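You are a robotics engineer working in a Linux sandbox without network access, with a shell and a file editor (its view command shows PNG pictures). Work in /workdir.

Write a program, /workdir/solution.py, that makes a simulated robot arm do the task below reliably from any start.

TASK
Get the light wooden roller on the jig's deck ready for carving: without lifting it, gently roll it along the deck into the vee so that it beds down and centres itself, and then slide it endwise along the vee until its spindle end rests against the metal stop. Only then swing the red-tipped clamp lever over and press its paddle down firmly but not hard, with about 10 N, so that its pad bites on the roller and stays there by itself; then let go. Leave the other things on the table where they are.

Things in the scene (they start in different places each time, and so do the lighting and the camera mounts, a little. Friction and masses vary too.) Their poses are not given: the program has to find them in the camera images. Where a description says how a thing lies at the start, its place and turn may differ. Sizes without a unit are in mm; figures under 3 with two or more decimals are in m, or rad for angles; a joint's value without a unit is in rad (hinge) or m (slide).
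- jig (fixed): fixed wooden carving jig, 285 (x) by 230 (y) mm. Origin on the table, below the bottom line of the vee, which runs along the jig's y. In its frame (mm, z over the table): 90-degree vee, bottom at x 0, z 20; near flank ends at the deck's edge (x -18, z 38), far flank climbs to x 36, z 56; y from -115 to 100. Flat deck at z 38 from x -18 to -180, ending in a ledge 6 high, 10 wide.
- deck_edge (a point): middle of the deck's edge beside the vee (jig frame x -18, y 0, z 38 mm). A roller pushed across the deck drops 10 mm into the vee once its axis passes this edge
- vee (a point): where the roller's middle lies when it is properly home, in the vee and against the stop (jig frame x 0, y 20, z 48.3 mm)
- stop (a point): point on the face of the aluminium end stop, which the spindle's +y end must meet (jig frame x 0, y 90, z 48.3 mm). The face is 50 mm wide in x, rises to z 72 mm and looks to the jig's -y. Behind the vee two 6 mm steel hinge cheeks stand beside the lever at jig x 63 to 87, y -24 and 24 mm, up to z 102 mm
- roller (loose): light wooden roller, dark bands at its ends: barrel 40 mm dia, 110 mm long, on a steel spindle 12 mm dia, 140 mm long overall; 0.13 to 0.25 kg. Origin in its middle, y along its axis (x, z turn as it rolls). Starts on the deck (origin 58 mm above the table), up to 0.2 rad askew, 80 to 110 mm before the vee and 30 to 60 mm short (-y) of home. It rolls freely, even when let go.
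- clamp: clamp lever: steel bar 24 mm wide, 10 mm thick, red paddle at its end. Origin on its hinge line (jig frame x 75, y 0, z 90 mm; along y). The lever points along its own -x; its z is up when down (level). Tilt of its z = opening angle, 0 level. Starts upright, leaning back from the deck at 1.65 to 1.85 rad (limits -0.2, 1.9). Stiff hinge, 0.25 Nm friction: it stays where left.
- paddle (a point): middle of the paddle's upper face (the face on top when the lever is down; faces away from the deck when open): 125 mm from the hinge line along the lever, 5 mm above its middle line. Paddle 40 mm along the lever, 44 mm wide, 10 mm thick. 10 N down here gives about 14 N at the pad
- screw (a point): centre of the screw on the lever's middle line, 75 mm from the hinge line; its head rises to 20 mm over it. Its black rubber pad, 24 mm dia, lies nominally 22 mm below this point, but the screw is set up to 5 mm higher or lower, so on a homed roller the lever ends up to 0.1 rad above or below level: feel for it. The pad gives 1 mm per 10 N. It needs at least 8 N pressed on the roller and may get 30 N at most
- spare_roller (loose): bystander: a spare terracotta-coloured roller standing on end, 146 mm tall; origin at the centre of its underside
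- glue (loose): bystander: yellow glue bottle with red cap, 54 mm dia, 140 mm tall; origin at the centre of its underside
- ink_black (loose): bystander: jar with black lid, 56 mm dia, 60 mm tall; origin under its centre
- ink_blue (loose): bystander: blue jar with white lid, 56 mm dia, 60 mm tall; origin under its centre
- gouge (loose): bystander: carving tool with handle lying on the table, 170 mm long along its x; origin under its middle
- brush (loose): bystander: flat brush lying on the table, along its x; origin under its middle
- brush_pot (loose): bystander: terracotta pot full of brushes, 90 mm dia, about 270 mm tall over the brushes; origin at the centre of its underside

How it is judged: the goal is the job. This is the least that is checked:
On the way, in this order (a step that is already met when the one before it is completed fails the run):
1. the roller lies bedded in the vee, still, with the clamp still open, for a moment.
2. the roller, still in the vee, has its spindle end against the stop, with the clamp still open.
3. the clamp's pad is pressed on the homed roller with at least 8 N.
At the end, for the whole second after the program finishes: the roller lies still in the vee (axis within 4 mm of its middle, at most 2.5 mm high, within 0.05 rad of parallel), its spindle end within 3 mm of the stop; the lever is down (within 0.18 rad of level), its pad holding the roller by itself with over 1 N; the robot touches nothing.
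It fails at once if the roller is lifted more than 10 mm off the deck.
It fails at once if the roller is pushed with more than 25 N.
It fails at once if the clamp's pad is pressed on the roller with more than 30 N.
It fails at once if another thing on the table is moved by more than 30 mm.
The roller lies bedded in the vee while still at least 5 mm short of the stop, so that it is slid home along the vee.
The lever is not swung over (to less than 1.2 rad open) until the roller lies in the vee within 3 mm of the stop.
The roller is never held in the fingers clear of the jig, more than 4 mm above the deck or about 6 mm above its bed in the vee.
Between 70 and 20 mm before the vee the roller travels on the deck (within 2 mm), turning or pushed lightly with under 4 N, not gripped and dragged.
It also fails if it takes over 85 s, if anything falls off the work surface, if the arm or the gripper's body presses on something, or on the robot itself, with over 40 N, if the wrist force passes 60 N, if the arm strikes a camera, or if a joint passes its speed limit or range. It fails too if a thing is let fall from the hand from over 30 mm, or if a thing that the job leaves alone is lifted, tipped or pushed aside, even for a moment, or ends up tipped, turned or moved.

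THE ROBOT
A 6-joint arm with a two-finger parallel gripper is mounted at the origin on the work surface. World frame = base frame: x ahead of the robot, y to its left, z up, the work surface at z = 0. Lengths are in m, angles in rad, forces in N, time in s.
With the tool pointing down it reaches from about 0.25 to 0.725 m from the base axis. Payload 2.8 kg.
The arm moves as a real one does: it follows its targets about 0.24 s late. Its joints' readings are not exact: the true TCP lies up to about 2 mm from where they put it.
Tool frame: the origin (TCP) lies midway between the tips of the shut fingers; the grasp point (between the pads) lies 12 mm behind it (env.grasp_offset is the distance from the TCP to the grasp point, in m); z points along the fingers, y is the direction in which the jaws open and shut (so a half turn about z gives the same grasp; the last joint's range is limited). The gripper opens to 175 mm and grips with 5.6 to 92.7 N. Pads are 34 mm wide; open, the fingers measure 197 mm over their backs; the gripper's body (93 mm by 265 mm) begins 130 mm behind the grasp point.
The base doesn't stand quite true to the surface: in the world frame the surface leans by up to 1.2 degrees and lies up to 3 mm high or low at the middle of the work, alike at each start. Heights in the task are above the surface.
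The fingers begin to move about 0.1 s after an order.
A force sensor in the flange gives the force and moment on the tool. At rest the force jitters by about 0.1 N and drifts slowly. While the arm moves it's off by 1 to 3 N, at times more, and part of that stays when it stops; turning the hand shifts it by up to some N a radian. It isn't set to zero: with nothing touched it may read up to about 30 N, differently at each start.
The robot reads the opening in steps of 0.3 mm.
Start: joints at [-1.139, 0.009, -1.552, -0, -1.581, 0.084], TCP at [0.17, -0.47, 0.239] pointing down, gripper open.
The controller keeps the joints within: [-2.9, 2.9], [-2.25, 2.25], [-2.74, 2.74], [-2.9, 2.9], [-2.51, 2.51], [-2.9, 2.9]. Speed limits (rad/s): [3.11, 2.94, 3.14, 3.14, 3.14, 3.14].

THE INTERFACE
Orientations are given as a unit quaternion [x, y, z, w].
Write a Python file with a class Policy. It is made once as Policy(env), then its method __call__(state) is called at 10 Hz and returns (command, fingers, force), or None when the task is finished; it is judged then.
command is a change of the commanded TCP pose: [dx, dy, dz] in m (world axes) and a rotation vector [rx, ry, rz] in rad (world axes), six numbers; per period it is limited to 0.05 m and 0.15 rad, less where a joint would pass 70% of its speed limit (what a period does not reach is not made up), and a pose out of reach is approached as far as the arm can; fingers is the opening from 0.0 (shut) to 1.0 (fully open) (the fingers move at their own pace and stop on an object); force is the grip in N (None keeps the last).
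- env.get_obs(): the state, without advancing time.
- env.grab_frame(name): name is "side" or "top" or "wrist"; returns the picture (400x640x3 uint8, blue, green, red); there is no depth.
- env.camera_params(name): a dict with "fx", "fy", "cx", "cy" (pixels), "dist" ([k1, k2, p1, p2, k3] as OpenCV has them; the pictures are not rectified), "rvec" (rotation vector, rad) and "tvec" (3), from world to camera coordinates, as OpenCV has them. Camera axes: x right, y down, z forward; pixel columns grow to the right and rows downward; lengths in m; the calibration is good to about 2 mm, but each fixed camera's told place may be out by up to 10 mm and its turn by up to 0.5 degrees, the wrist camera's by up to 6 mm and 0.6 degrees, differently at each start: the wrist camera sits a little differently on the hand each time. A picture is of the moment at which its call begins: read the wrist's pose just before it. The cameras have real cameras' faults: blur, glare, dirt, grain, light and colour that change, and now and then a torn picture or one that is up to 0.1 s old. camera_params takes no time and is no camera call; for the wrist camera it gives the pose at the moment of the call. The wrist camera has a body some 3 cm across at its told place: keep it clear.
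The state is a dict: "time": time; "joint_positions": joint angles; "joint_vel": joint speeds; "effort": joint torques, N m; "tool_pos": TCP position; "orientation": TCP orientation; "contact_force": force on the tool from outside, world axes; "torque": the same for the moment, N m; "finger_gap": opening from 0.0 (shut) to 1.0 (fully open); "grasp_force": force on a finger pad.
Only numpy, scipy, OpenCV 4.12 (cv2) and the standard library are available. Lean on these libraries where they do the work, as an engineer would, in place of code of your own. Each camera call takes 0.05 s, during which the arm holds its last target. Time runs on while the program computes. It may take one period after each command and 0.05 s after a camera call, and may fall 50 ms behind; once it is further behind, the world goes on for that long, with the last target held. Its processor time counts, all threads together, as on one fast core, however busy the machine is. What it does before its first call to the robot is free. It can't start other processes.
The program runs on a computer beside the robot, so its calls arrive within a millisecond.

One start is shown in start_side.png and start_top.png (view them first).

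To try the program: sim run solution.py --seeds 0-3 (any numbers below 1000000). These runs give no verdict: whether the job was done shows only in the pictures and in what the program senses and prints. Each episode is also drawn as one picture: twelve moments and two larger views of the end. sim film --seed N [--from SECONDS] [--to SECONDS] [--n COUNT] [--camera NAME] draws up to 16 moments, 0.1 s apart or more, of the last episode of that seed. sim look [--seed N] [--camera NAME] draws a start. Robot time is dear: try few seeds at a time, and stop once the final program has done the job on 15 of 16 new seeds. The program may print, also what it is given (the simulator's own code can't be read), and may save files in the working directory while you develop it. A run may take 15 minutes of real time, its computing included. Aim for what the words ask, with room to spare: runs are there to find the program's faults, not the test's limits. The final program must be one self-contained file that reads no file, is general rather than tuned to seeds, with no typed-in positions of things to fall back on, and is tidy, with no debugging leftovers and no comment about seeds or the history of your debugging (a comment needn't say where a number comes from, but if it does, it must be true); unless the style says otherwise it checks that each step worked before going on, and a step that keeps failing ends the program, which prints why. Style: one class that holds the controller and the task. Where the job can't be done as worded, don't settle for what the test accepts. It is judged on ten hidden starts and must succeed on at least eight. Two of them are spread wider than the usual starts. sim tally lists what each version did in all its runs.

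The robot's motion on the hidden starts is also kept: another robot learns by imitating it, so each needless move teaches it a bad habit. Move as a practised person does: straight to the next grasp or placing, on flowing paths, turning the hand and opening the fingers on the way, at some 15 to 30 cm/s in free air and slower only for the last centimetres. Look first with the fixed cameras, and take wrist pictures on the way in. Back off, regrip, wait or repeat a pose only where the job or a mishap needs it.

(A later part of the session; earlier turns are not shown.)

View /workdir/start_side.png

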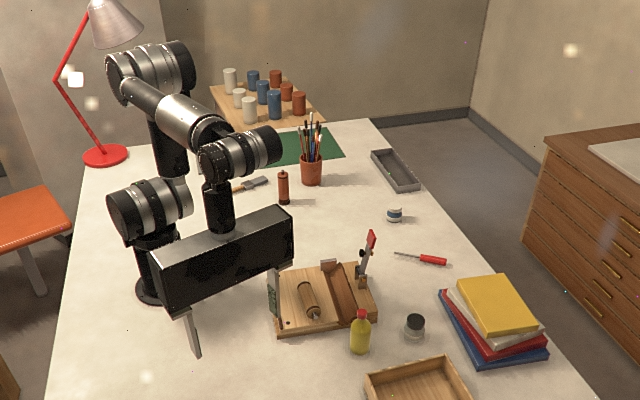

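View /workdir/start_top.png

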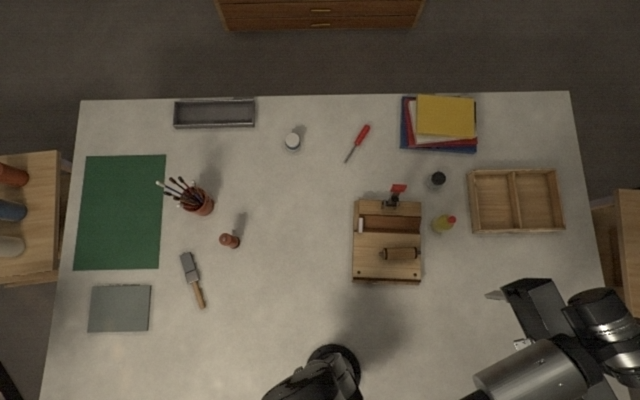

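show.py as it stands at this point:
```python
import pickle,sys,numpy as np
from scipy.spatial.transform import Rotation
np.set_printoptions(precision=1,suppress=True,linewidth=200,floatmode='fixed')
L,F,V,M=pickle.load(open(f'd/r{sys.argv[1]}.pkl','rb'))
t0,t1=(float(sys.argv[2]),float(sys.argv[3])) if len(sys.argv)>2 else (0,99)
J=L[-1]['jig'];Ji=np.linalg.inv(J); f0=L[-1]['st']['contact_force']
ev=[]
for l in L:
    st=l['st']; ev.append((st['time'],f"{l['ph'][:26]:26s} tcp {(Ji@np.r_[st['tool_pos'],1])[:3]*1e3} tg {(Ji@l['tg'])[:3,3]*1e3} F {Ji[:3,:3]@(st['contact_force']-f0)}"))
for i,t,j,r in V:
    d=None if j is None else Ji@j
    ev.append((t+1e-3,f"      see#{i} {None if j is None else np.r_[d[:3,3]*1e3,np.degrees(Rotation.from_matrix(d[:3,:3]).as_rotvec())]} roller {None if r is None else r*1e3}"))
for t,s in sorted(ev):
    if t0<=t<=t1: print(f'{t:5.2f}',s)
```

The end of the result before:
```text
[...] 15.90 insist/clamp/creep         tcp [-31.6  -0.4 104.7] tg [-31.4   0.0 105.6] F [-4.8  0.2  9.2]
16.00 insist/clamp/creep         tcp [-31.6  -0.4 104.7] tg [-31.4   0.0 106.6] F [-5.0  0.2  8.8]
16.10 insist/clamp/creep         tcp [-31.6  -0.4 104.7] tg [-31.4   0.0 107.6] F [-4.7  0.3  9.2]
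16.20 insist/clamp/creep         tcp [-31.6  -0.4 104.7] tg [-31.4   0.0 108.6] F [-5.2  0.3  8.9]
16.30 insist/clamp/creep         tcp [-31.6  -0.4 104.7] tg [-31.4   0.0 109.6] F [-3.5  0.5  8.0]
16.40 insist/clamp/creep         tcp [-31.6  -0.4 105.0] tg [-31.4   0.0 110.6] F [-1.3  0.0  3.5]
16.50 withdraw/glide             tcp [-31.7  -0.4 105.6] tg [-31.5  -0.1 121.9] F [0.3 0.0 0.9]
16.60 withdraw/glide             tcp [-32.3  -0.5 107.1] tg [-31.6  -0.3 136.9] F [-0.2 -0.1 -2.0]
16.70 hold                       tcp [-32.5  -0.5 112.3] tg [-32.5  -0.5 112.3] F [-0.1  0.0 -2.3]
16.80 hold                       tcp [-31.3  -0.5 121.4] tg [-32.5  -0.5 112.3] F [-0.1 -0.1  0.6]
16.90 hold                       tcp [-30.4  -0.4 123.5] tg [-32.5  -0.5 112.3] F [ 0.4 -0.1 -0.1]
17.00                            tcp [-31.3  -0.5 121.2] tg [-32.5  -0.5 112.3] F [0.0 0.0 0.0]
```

```bash
cd /workdir; python3 show.py 8 13.5 99 | cut -c1-130 | tail -75; python3 -c "
import pickle,cv2,numpy as np
L,F,V,M=pickle.load(open('d/r8.pkl','rb'));cv2.imwrite('v.png',cv2.resize(np.hstack([F[-1][3],F[-4][3]]),None,fx=1.5,fy=1.5));print(F[-1][3][225:270:10,320:340:4])"; for k in 7 8 9 10; do python3 show.py $k | grep see | grep -v "roller None" | sed -n '1p;6,10p'; echo; done
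```

View /workdir/v.png

```text
13.55 swing_lever/glide          tcp [-27.9  -0.4 128.2] tg [-31.9   0.0 114.1] F [-0.4  0.1  0.4]
13.65 insist/clamp/press/creep   tcp [-30.0  -0.3 121.1] tg [-31.4   0.0 114.5] F [-0.2 -0.6 -0.1]
13.75 insist/clamp/press/creep   tcp [-30.7  -0.3 118.1] tg [-31.4   0.0 113.1] F [-0.1 -0.5  1.0]
13.85 insist/clamp/press/creep   tcp [-30.8  -0.2 116.9] tg [-31.4  -0.0 111.7] F [-0.5 -0.6  1.4]
13.95 insist/clamp/press/creep   tcp [-30.8  -0.1 116.2] tg [-31.4   0.0 110.3] F [-1.4 -0.5  1.7]
14.05 insist/clamp/press/creep   tcp [-30.8   0.1 115.3] tg [-31.4  -0.0 108.9] F [-1.4 -0.1  1.7]
14.15 insist/clamp/press/creep   tcp [-30.9   0.1 113.8] tg [-31.4  -0.0 107.5] F [-1.5  0.6  1.6]
14.25 insist/clamp/press/creep   tcp [-31.0   0.0 112.0] tg [-31.4  -0.0 106.1] F [-1.0  0.2  1.6]
14.35 insist/clamp/press/creep   tcp [-31.1  -0.1 110.3] tg [-31.4  -0.0 104.7] F [-0.9  0.3  1.5]
14.45 insist/clamp/press/creep   tcp [-31.2  -0.1 108.7] tg [-31.4  -0.0 103.3] F [-1.1  0.2  1.3]
14.55 insist/clamp/press/creep   tcp [-31.2  -0.2 107.2] tg [-31.4  -0.0 101.9] F [-1.0  0.3  1.5]
14.65 insist/clamp/press/creep   tcp [-31.2  -0.3 105.8] tg [-31.4  -0.0 100.5] F [-1.2 -0.1  1.4]
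14.75 insist/clamp/press/creep   tcp [-31.2  -0.3 104.4] tg [-31.4  -0.0  99.1] F [-1.2 -0.1  1.4]
14.85 insist/clamp/press/creep   tcp [-31.3  -0.3 103.0] tg [-31.4  -0.0  97.7] F [-1.2 -0.2  1.3]
14.95 insist/clamp/press/creep   tcp [-31.3  -0.3 101.6] tg [-31.4  -0.0  96.3] F [-1.2 -0.2  1.1]
15.05 insist/clamp/press/creep   tcp [-31.3  -0.3 100.2] tg [-31.4  -0.0  94.9] F [-1.2 -0.4  1.9]
15.15 insist/clamp/press/creep   tcp [-31.2  -0.3  98.8] tg [-31.4  -0.0  93.5] F [-2.0 -0.2  1.4]
15.25 insist/clamp/press/creep   tcp [-31.3  -0.3  97.4] tg [-31.4  -0.0  92.1] F [-1.1  0.0  1.6]
15.35 insist/clamp/press/creep   tcp [-31.2  -0.3  96.0] tg [-31.4  -0.0  90.7] F [-0.9 -0.7  1.4]
15.45 insist/clamp/press/creep   tcp [-31.3  -0.3  94.6] tg [-31.4  -0.0  89.3] F [-1.0 -0.0  1.6]
15.55 insist/clamp/press/creep   tcp [-31.2  -0.3  93.2] tg [-31.4  -0.0  87.9] F [-1.0 -1.2  1.0]
15.65 insist/clamp/press/creep   tcp [-31.2  -0.3  91.8] tg [-31.4  -0.0  86.5] F [-0.2 -1.0  1.4]
15.75 insist/clamp/press/creep   tcp [-31.2  -0.4  90.6] tg [-31.4  -0.0  87.8] F [-1.8 -0.8  5.4]
15.85 insist/clamp/press/creep   tcp [-31.1  -0.4  89.6] tg [-31.4  -0.0  88.0] F [-3.7 -0.9  8.8]
15.95 insist/clamp/press/creep   tcp [-31.1  -0.4  89.3] tg [-31.4  -0.0  88.2] F [-4.3 -0.9 10.0]
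16.05 insist/clamp/press/creep   tcp [-31.1  -0.4  89.3] tg [-31.4  -0.0  88.2] F [-4.7 -1.2  9.9]
16.15 insist/clamp/creep         tcp [-31.1  -0.4  89.3] tg [-31.4  -0.0  89.2] F [-4.5 -1.3 10.0]
16.25 insist/clamp/creep         tcp [-31.1  -0.4  89.3] tg [-31.4  -0.0  90.2] F [-4.4 -1.1  9.9]
16.35 insist/clamp/creep         tcp [-31.1  -0.4  89.3] tg [-31.4  -0.0  91.2] F [-4.4 -1.0 10.1]
16.45 insist/clamp/creep         tcp [-31.1  -0.4  89.3] tg [-31.4  -0.0  92.2] F [-4.5 -1.1  9.9]
16.55 insist/clamp/creep         tcp [-31.1  -0.4  89.3] tg [-31.4  -0.0  93.2] F [-4.7 -0.9 10.1]
16.65 insist/clamp/creep         tcp [-31.1  -0.4  89.3] tg [-31.4  -0.0  94.2] F [-3.0 -0.3  9.3]
16.75 insist/clamp/creep         tcp [-31.2  -0.4  89.5] tg [-31.4  -0.0  95.2] F [-1.6  0.8  5.1]
16.85 insist/clamp/press/creep   tcp [-31.2  -0.5  90.2] tg [-31.4  -0.0  93.8] F [0.0 1.8 2.7]
16.95 insist/clamp/press/creep   tcp [-31.7  -0.9  91.6] tg [-31.4  -0.0  92.4] F [-0.2 -0.4  0.1]
17.05 insist/clamp/press/creep   tcp [-31.5  -0.8  92.8] tg [-31.4  -0.0  91.0] F [ 0.1 -0.2  0.5]
17.15 insist/clamp/press/creep   tcp [-31.3  -0.7  93.2] tg [-31.4  -0.0  89.6] F [-0.5 -0.2  0.2]
17.25 insist/clamp/press/creep   tcp [-31.3  -0.7  93.2] tg [-31.4  -0.0  88.2] F [-0.8  0.2  0.2]
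17.35 insist/clamp/press/creep   tcp [-31.2  -0.6  93.2] tg [-31.4  -0.0  86.8] F [-0.5 -0.2 -0.3]
17.45 insist/clamp/press/creep   tcp [-30.2   0.2  93.0] tg [-31.4  -0.0  85.4] F [-0.4 -0.1  0.3]
17.55 insist/clamp/press/creep   tcp [-30.3   0.2  91.6] tg [-31.4  -0.0  84.0] F [-0.4  0.3 -0.5]
17.65 insist/clamp/press/creep   tcp [-30.4   0.2  89.8] tg [-31.4  -0.0  86.3] F [-1.2 -1.3  7.5]
17.75 insist/clamp/press/creep   tcp [-30.3   0.2  88.7] tg [-31.4  -0.0  86.9] F [-1.7 -2.8 11.8]
17.85 insist/clamp/press/creep   tcp [-30.3   0.2  88.6] tg [-31.4  -0.0  87.3] F [-1.9 -2.9 12.2]
17.95 insist/clamp/press/creep   tcp [-30.3   0.2  88.6] tg [-31.4  -0.0  87.8] F [-1.9 -2.9 12.5]
18.05 insist/clamp/press/creep   tcp [-30.3   0.2  88.6] tg [-31.4  -0.0  88.2] F [-1.7 -3.0 12.7]
18.15 insist/clamp/press/creep   tcp [-30.3   0.2  88.6] tg [-31.4  -0.0  88.6] F [-1.6 -3.0 12.7]
18.25 insist/clamp/press/creep   tcp [-30.3   0.2  88.6] tg [-31.4  -0.0  89.1] F [-1.9 -3.1 12.9]
18.35 insist/clamp/press/creep   tcp [-30.3   0.2  88.6] tg [-31.4  -0.0  89.4] F [-1.8 -3.0 12.5]
18.45 insist/clamp/press/creep   tcp [-30.3   0.2  88.6] tg [-31.4  -0.0  89.8] F [-1.2 -2.7 12.4]
18.55 insist/clamp/press/creep   tcp [-30.4   0.2  88.6] tg [-31.4  -0.0  89.8] F [-0.1 -1.9 11.2]
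18.65 insist/clamp/press/creep   tcp [-30.4   0.1  88.7] tg [-31.4  -0.0  89.2] F [ 0.8 -1.3  8.2]
18.75 insist/clamp/press/creep   tcp [-30.4   0.1  88.8] tg [-31.4  -0.0  89.2] F [ 0.9 -1.3  8.1]
18.85 insist/clamp/creep         tcp [-30.4   0.1  88.8] tg [-31.4  -0.0  90.2] F [ 0.9 -1.4  8.3]
18.95 insist/clamp/creep         tcp [-30.4   0.1  88.8] tg [-31.4  -0.0  91.2] F [ 0.8 -1.2  8.0]
19.05 insist/clamp/creep         tcp [-30.4   0.1  88.8] tg [-31.4  -0.0  92.2] F [ 1.4 -1.1  7.9]
19.15 insist/clamp/creep         tcp [-30.4   0.1  89.2] tg [-31.4  -0.0  93.2] F [ 1.6 -0.4  6.6]
19.25 insist/clamp/creep         tcp [-30.4   0.1  89.6] tg [-31.4  -0.0  94.2] F [1.3 0.6 4.7]
19.35 insist/clamp/creep         tcp [-30.9  -0.2  90.4] tg [-31.4  -0.0  95.2] F [0.7 0.9 1.1]
19.45 insist/clamp/creep         tcp [-32.1  -0.9  91.4] tg [-31.4  -0.0  96.2] F [-1.1  0.2  0.0]
19.55 withdraw/glide             tcp [-31.9  -0.7  93.0] tg [-31.5  -0.2 107.5] F [-0.2  0.1 -0.5]
19.65 withdraw/glide             tcp [-31.7  -0.5  95.0] tg [-31.7  -0.4 122.5] F [-0.3  0.7 -0.3]
19.75 withdraw/glide             tcp [-32.0  -0.5  99.6] tg [-31.9  -0.7 140.6] F [-0.9 -0.5 -0.9]
19.85 withdraw/glide             tcp [-31.9  -0.2 108.9] tg [-31.9  -0.7 146.3] F [-0.8 -0.9 -1.9]
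19.95 withdraw/glide             tcp [-31.5   0.3 122.0] tg [-31.9  -0.8 146.9] F [-0.3 -1.2  0.6]
20.05 withdraw/glide             tcp [-31.0   0.8 133.9] tg [-31.9  -0.7 143.2] F [-0.4 -0.6 -0.1]
20.15 withdraw/see_roller_bedded tcp [-31.1   0.4 140.8] tg [-31.9  -0.7 143.0] F [ 0.2 -0.5  1.4]
20.25 withdraw/see_roller_bedded tcp [-31.5  -0.3 142.8] tg [-31.9  -0.7 143.0] F [-0.4  0.0  0.1]
20.25       see#11 None roller [ 1.2 20.5 -0.7]
20.40 hold                       tcp [-32.0  -1.0 143.0] tg [-32.0  -1.0 143.0] F [-0.4 -0.1 -0.1]
20.40       see#12 None roller [ 1.2 20.5  1.0]
20.60 hold                       tcp [-31.9  -1.1 143.2] tg [-32.0  -1.0 143.0] F [ 0.2  0.0 -0.1]
20.70 hold                       tcp [-31.8  -1.0 143.5] tg [-32.0  -1.0 143.0] F [ 0.0  0.2 -0.4]
20.80                            tcp [-31.7  -1.0 143.7] tg [-32.0  -1.0 143.0] F [0.0 0.0 0.0]
[[[125 135 148]
  [ 71  87 107]
  [ 67  87 112]
  [ 82 104 124]
  [ 81 104 124]]

 [[127 137 146]
  [118 124 189]
  [ 95 100 214]
  [ 98 119 156]
  [103 133 155]]

 [[128 138 147]
  [120 129 164]
  [ 94 102 208]
  [161 196 237]
  [162 206 232]]

 [[128 138 146]
  [128 137 153]
  [106 115 198]
  [165 202 242]
  [165 213 235]]

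 [[126 135 143]
  [123 132 143]
  [114 125 178]
  [178 215 249]
  [177 222 239]]]
 2.30       see#2 None roller [-100.1  -28.0  -41.8]
 3.05       see#7 None roller [-100.6  -27.9  -31.6]
 5.60 insist/roll_into_vee/see_r tcp [-47.9 -28.4  51.3] tg [-47.0 -28.1  51.0] F [ 0.9  0.3 -2.1]
 5.70 insist/roll_into_vee/see_r tcp [-47.4 -28.4  51.3] tg [-47.0 -28.1  51.0] F [ 0.6 -0.1 -2.1]
 5.70       see#8 None roller [  0.8 -26.9  -1.8]
 5.85       see#9 None roller [  1.8 -27.0  20.8]

 2.10       see#2 None roller [-84.7 -10.4  92.6]
 2.85       see#7 None roller [-84.6 -13.3  93.6]
 3.00       see#8 None roller [-84.6 -11.7  91.5]
 5.15 insist/roll_into_vee/see_r tcp [-47.1 -13.3  51.4] tg [-47.0 -13.3  51.0] F [-1.1 -0.4  1.0]
 5.25 insist/roll_into_vee/see_r tcp [-46.7 -13.5  51.4] tg [-47.0 -13.3  51.0] F [-1.0 -0.7  1.7]
 5.25       see#9 None roller [  3.5 -11.8  48.0]

 1.90       see#4 None roller [-101.5  -37.8 -107.5]
 2.65       see#9 None roller [-105.9  -27.8 -133.2]
 2.80       see#10 None roller [-105.8  -27.7 -133.4]
 5.55 insist/roll_into_vee/see_r tcp [-49.4 -27.9  51.6] tg [-47.0 -27.5  51.0] F [-0.1 -0.8 -1.1]
 5.65 insist/roll_into_vee/see_r tcp [-47.5 -27.9  51.3] tg [-47.0 -27.5  51.0] F [-0.6 -0.3 -0.5]
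 5.65       see#11 None roller [  2.3 -27.6  48.9]

 2.30       see#2 None roller [ -89.1  -29.3 -123.6]
 3.05       see#7 None roller [ -91.0  -28.9 -124.8]
 3.20       see#8 None roller [ -90.5  -29.0 -130.5]
 3.35       see#9 None roller [ -91.1  -29.0 -127.3]
 5.70 insist/roll_into_vee/see_r tcp [-48.1 -30.1  51.5] tg [-47.0 -29.7  51.0] F [ 1.6 -0.2  0.2]
 5.80 insist/roll_into_vee/see_r tcp [-47.1 -30.2  51.4] tg [-47.0 -29.7  51.0] F [ 1.1 -0.1 -0.3]
```

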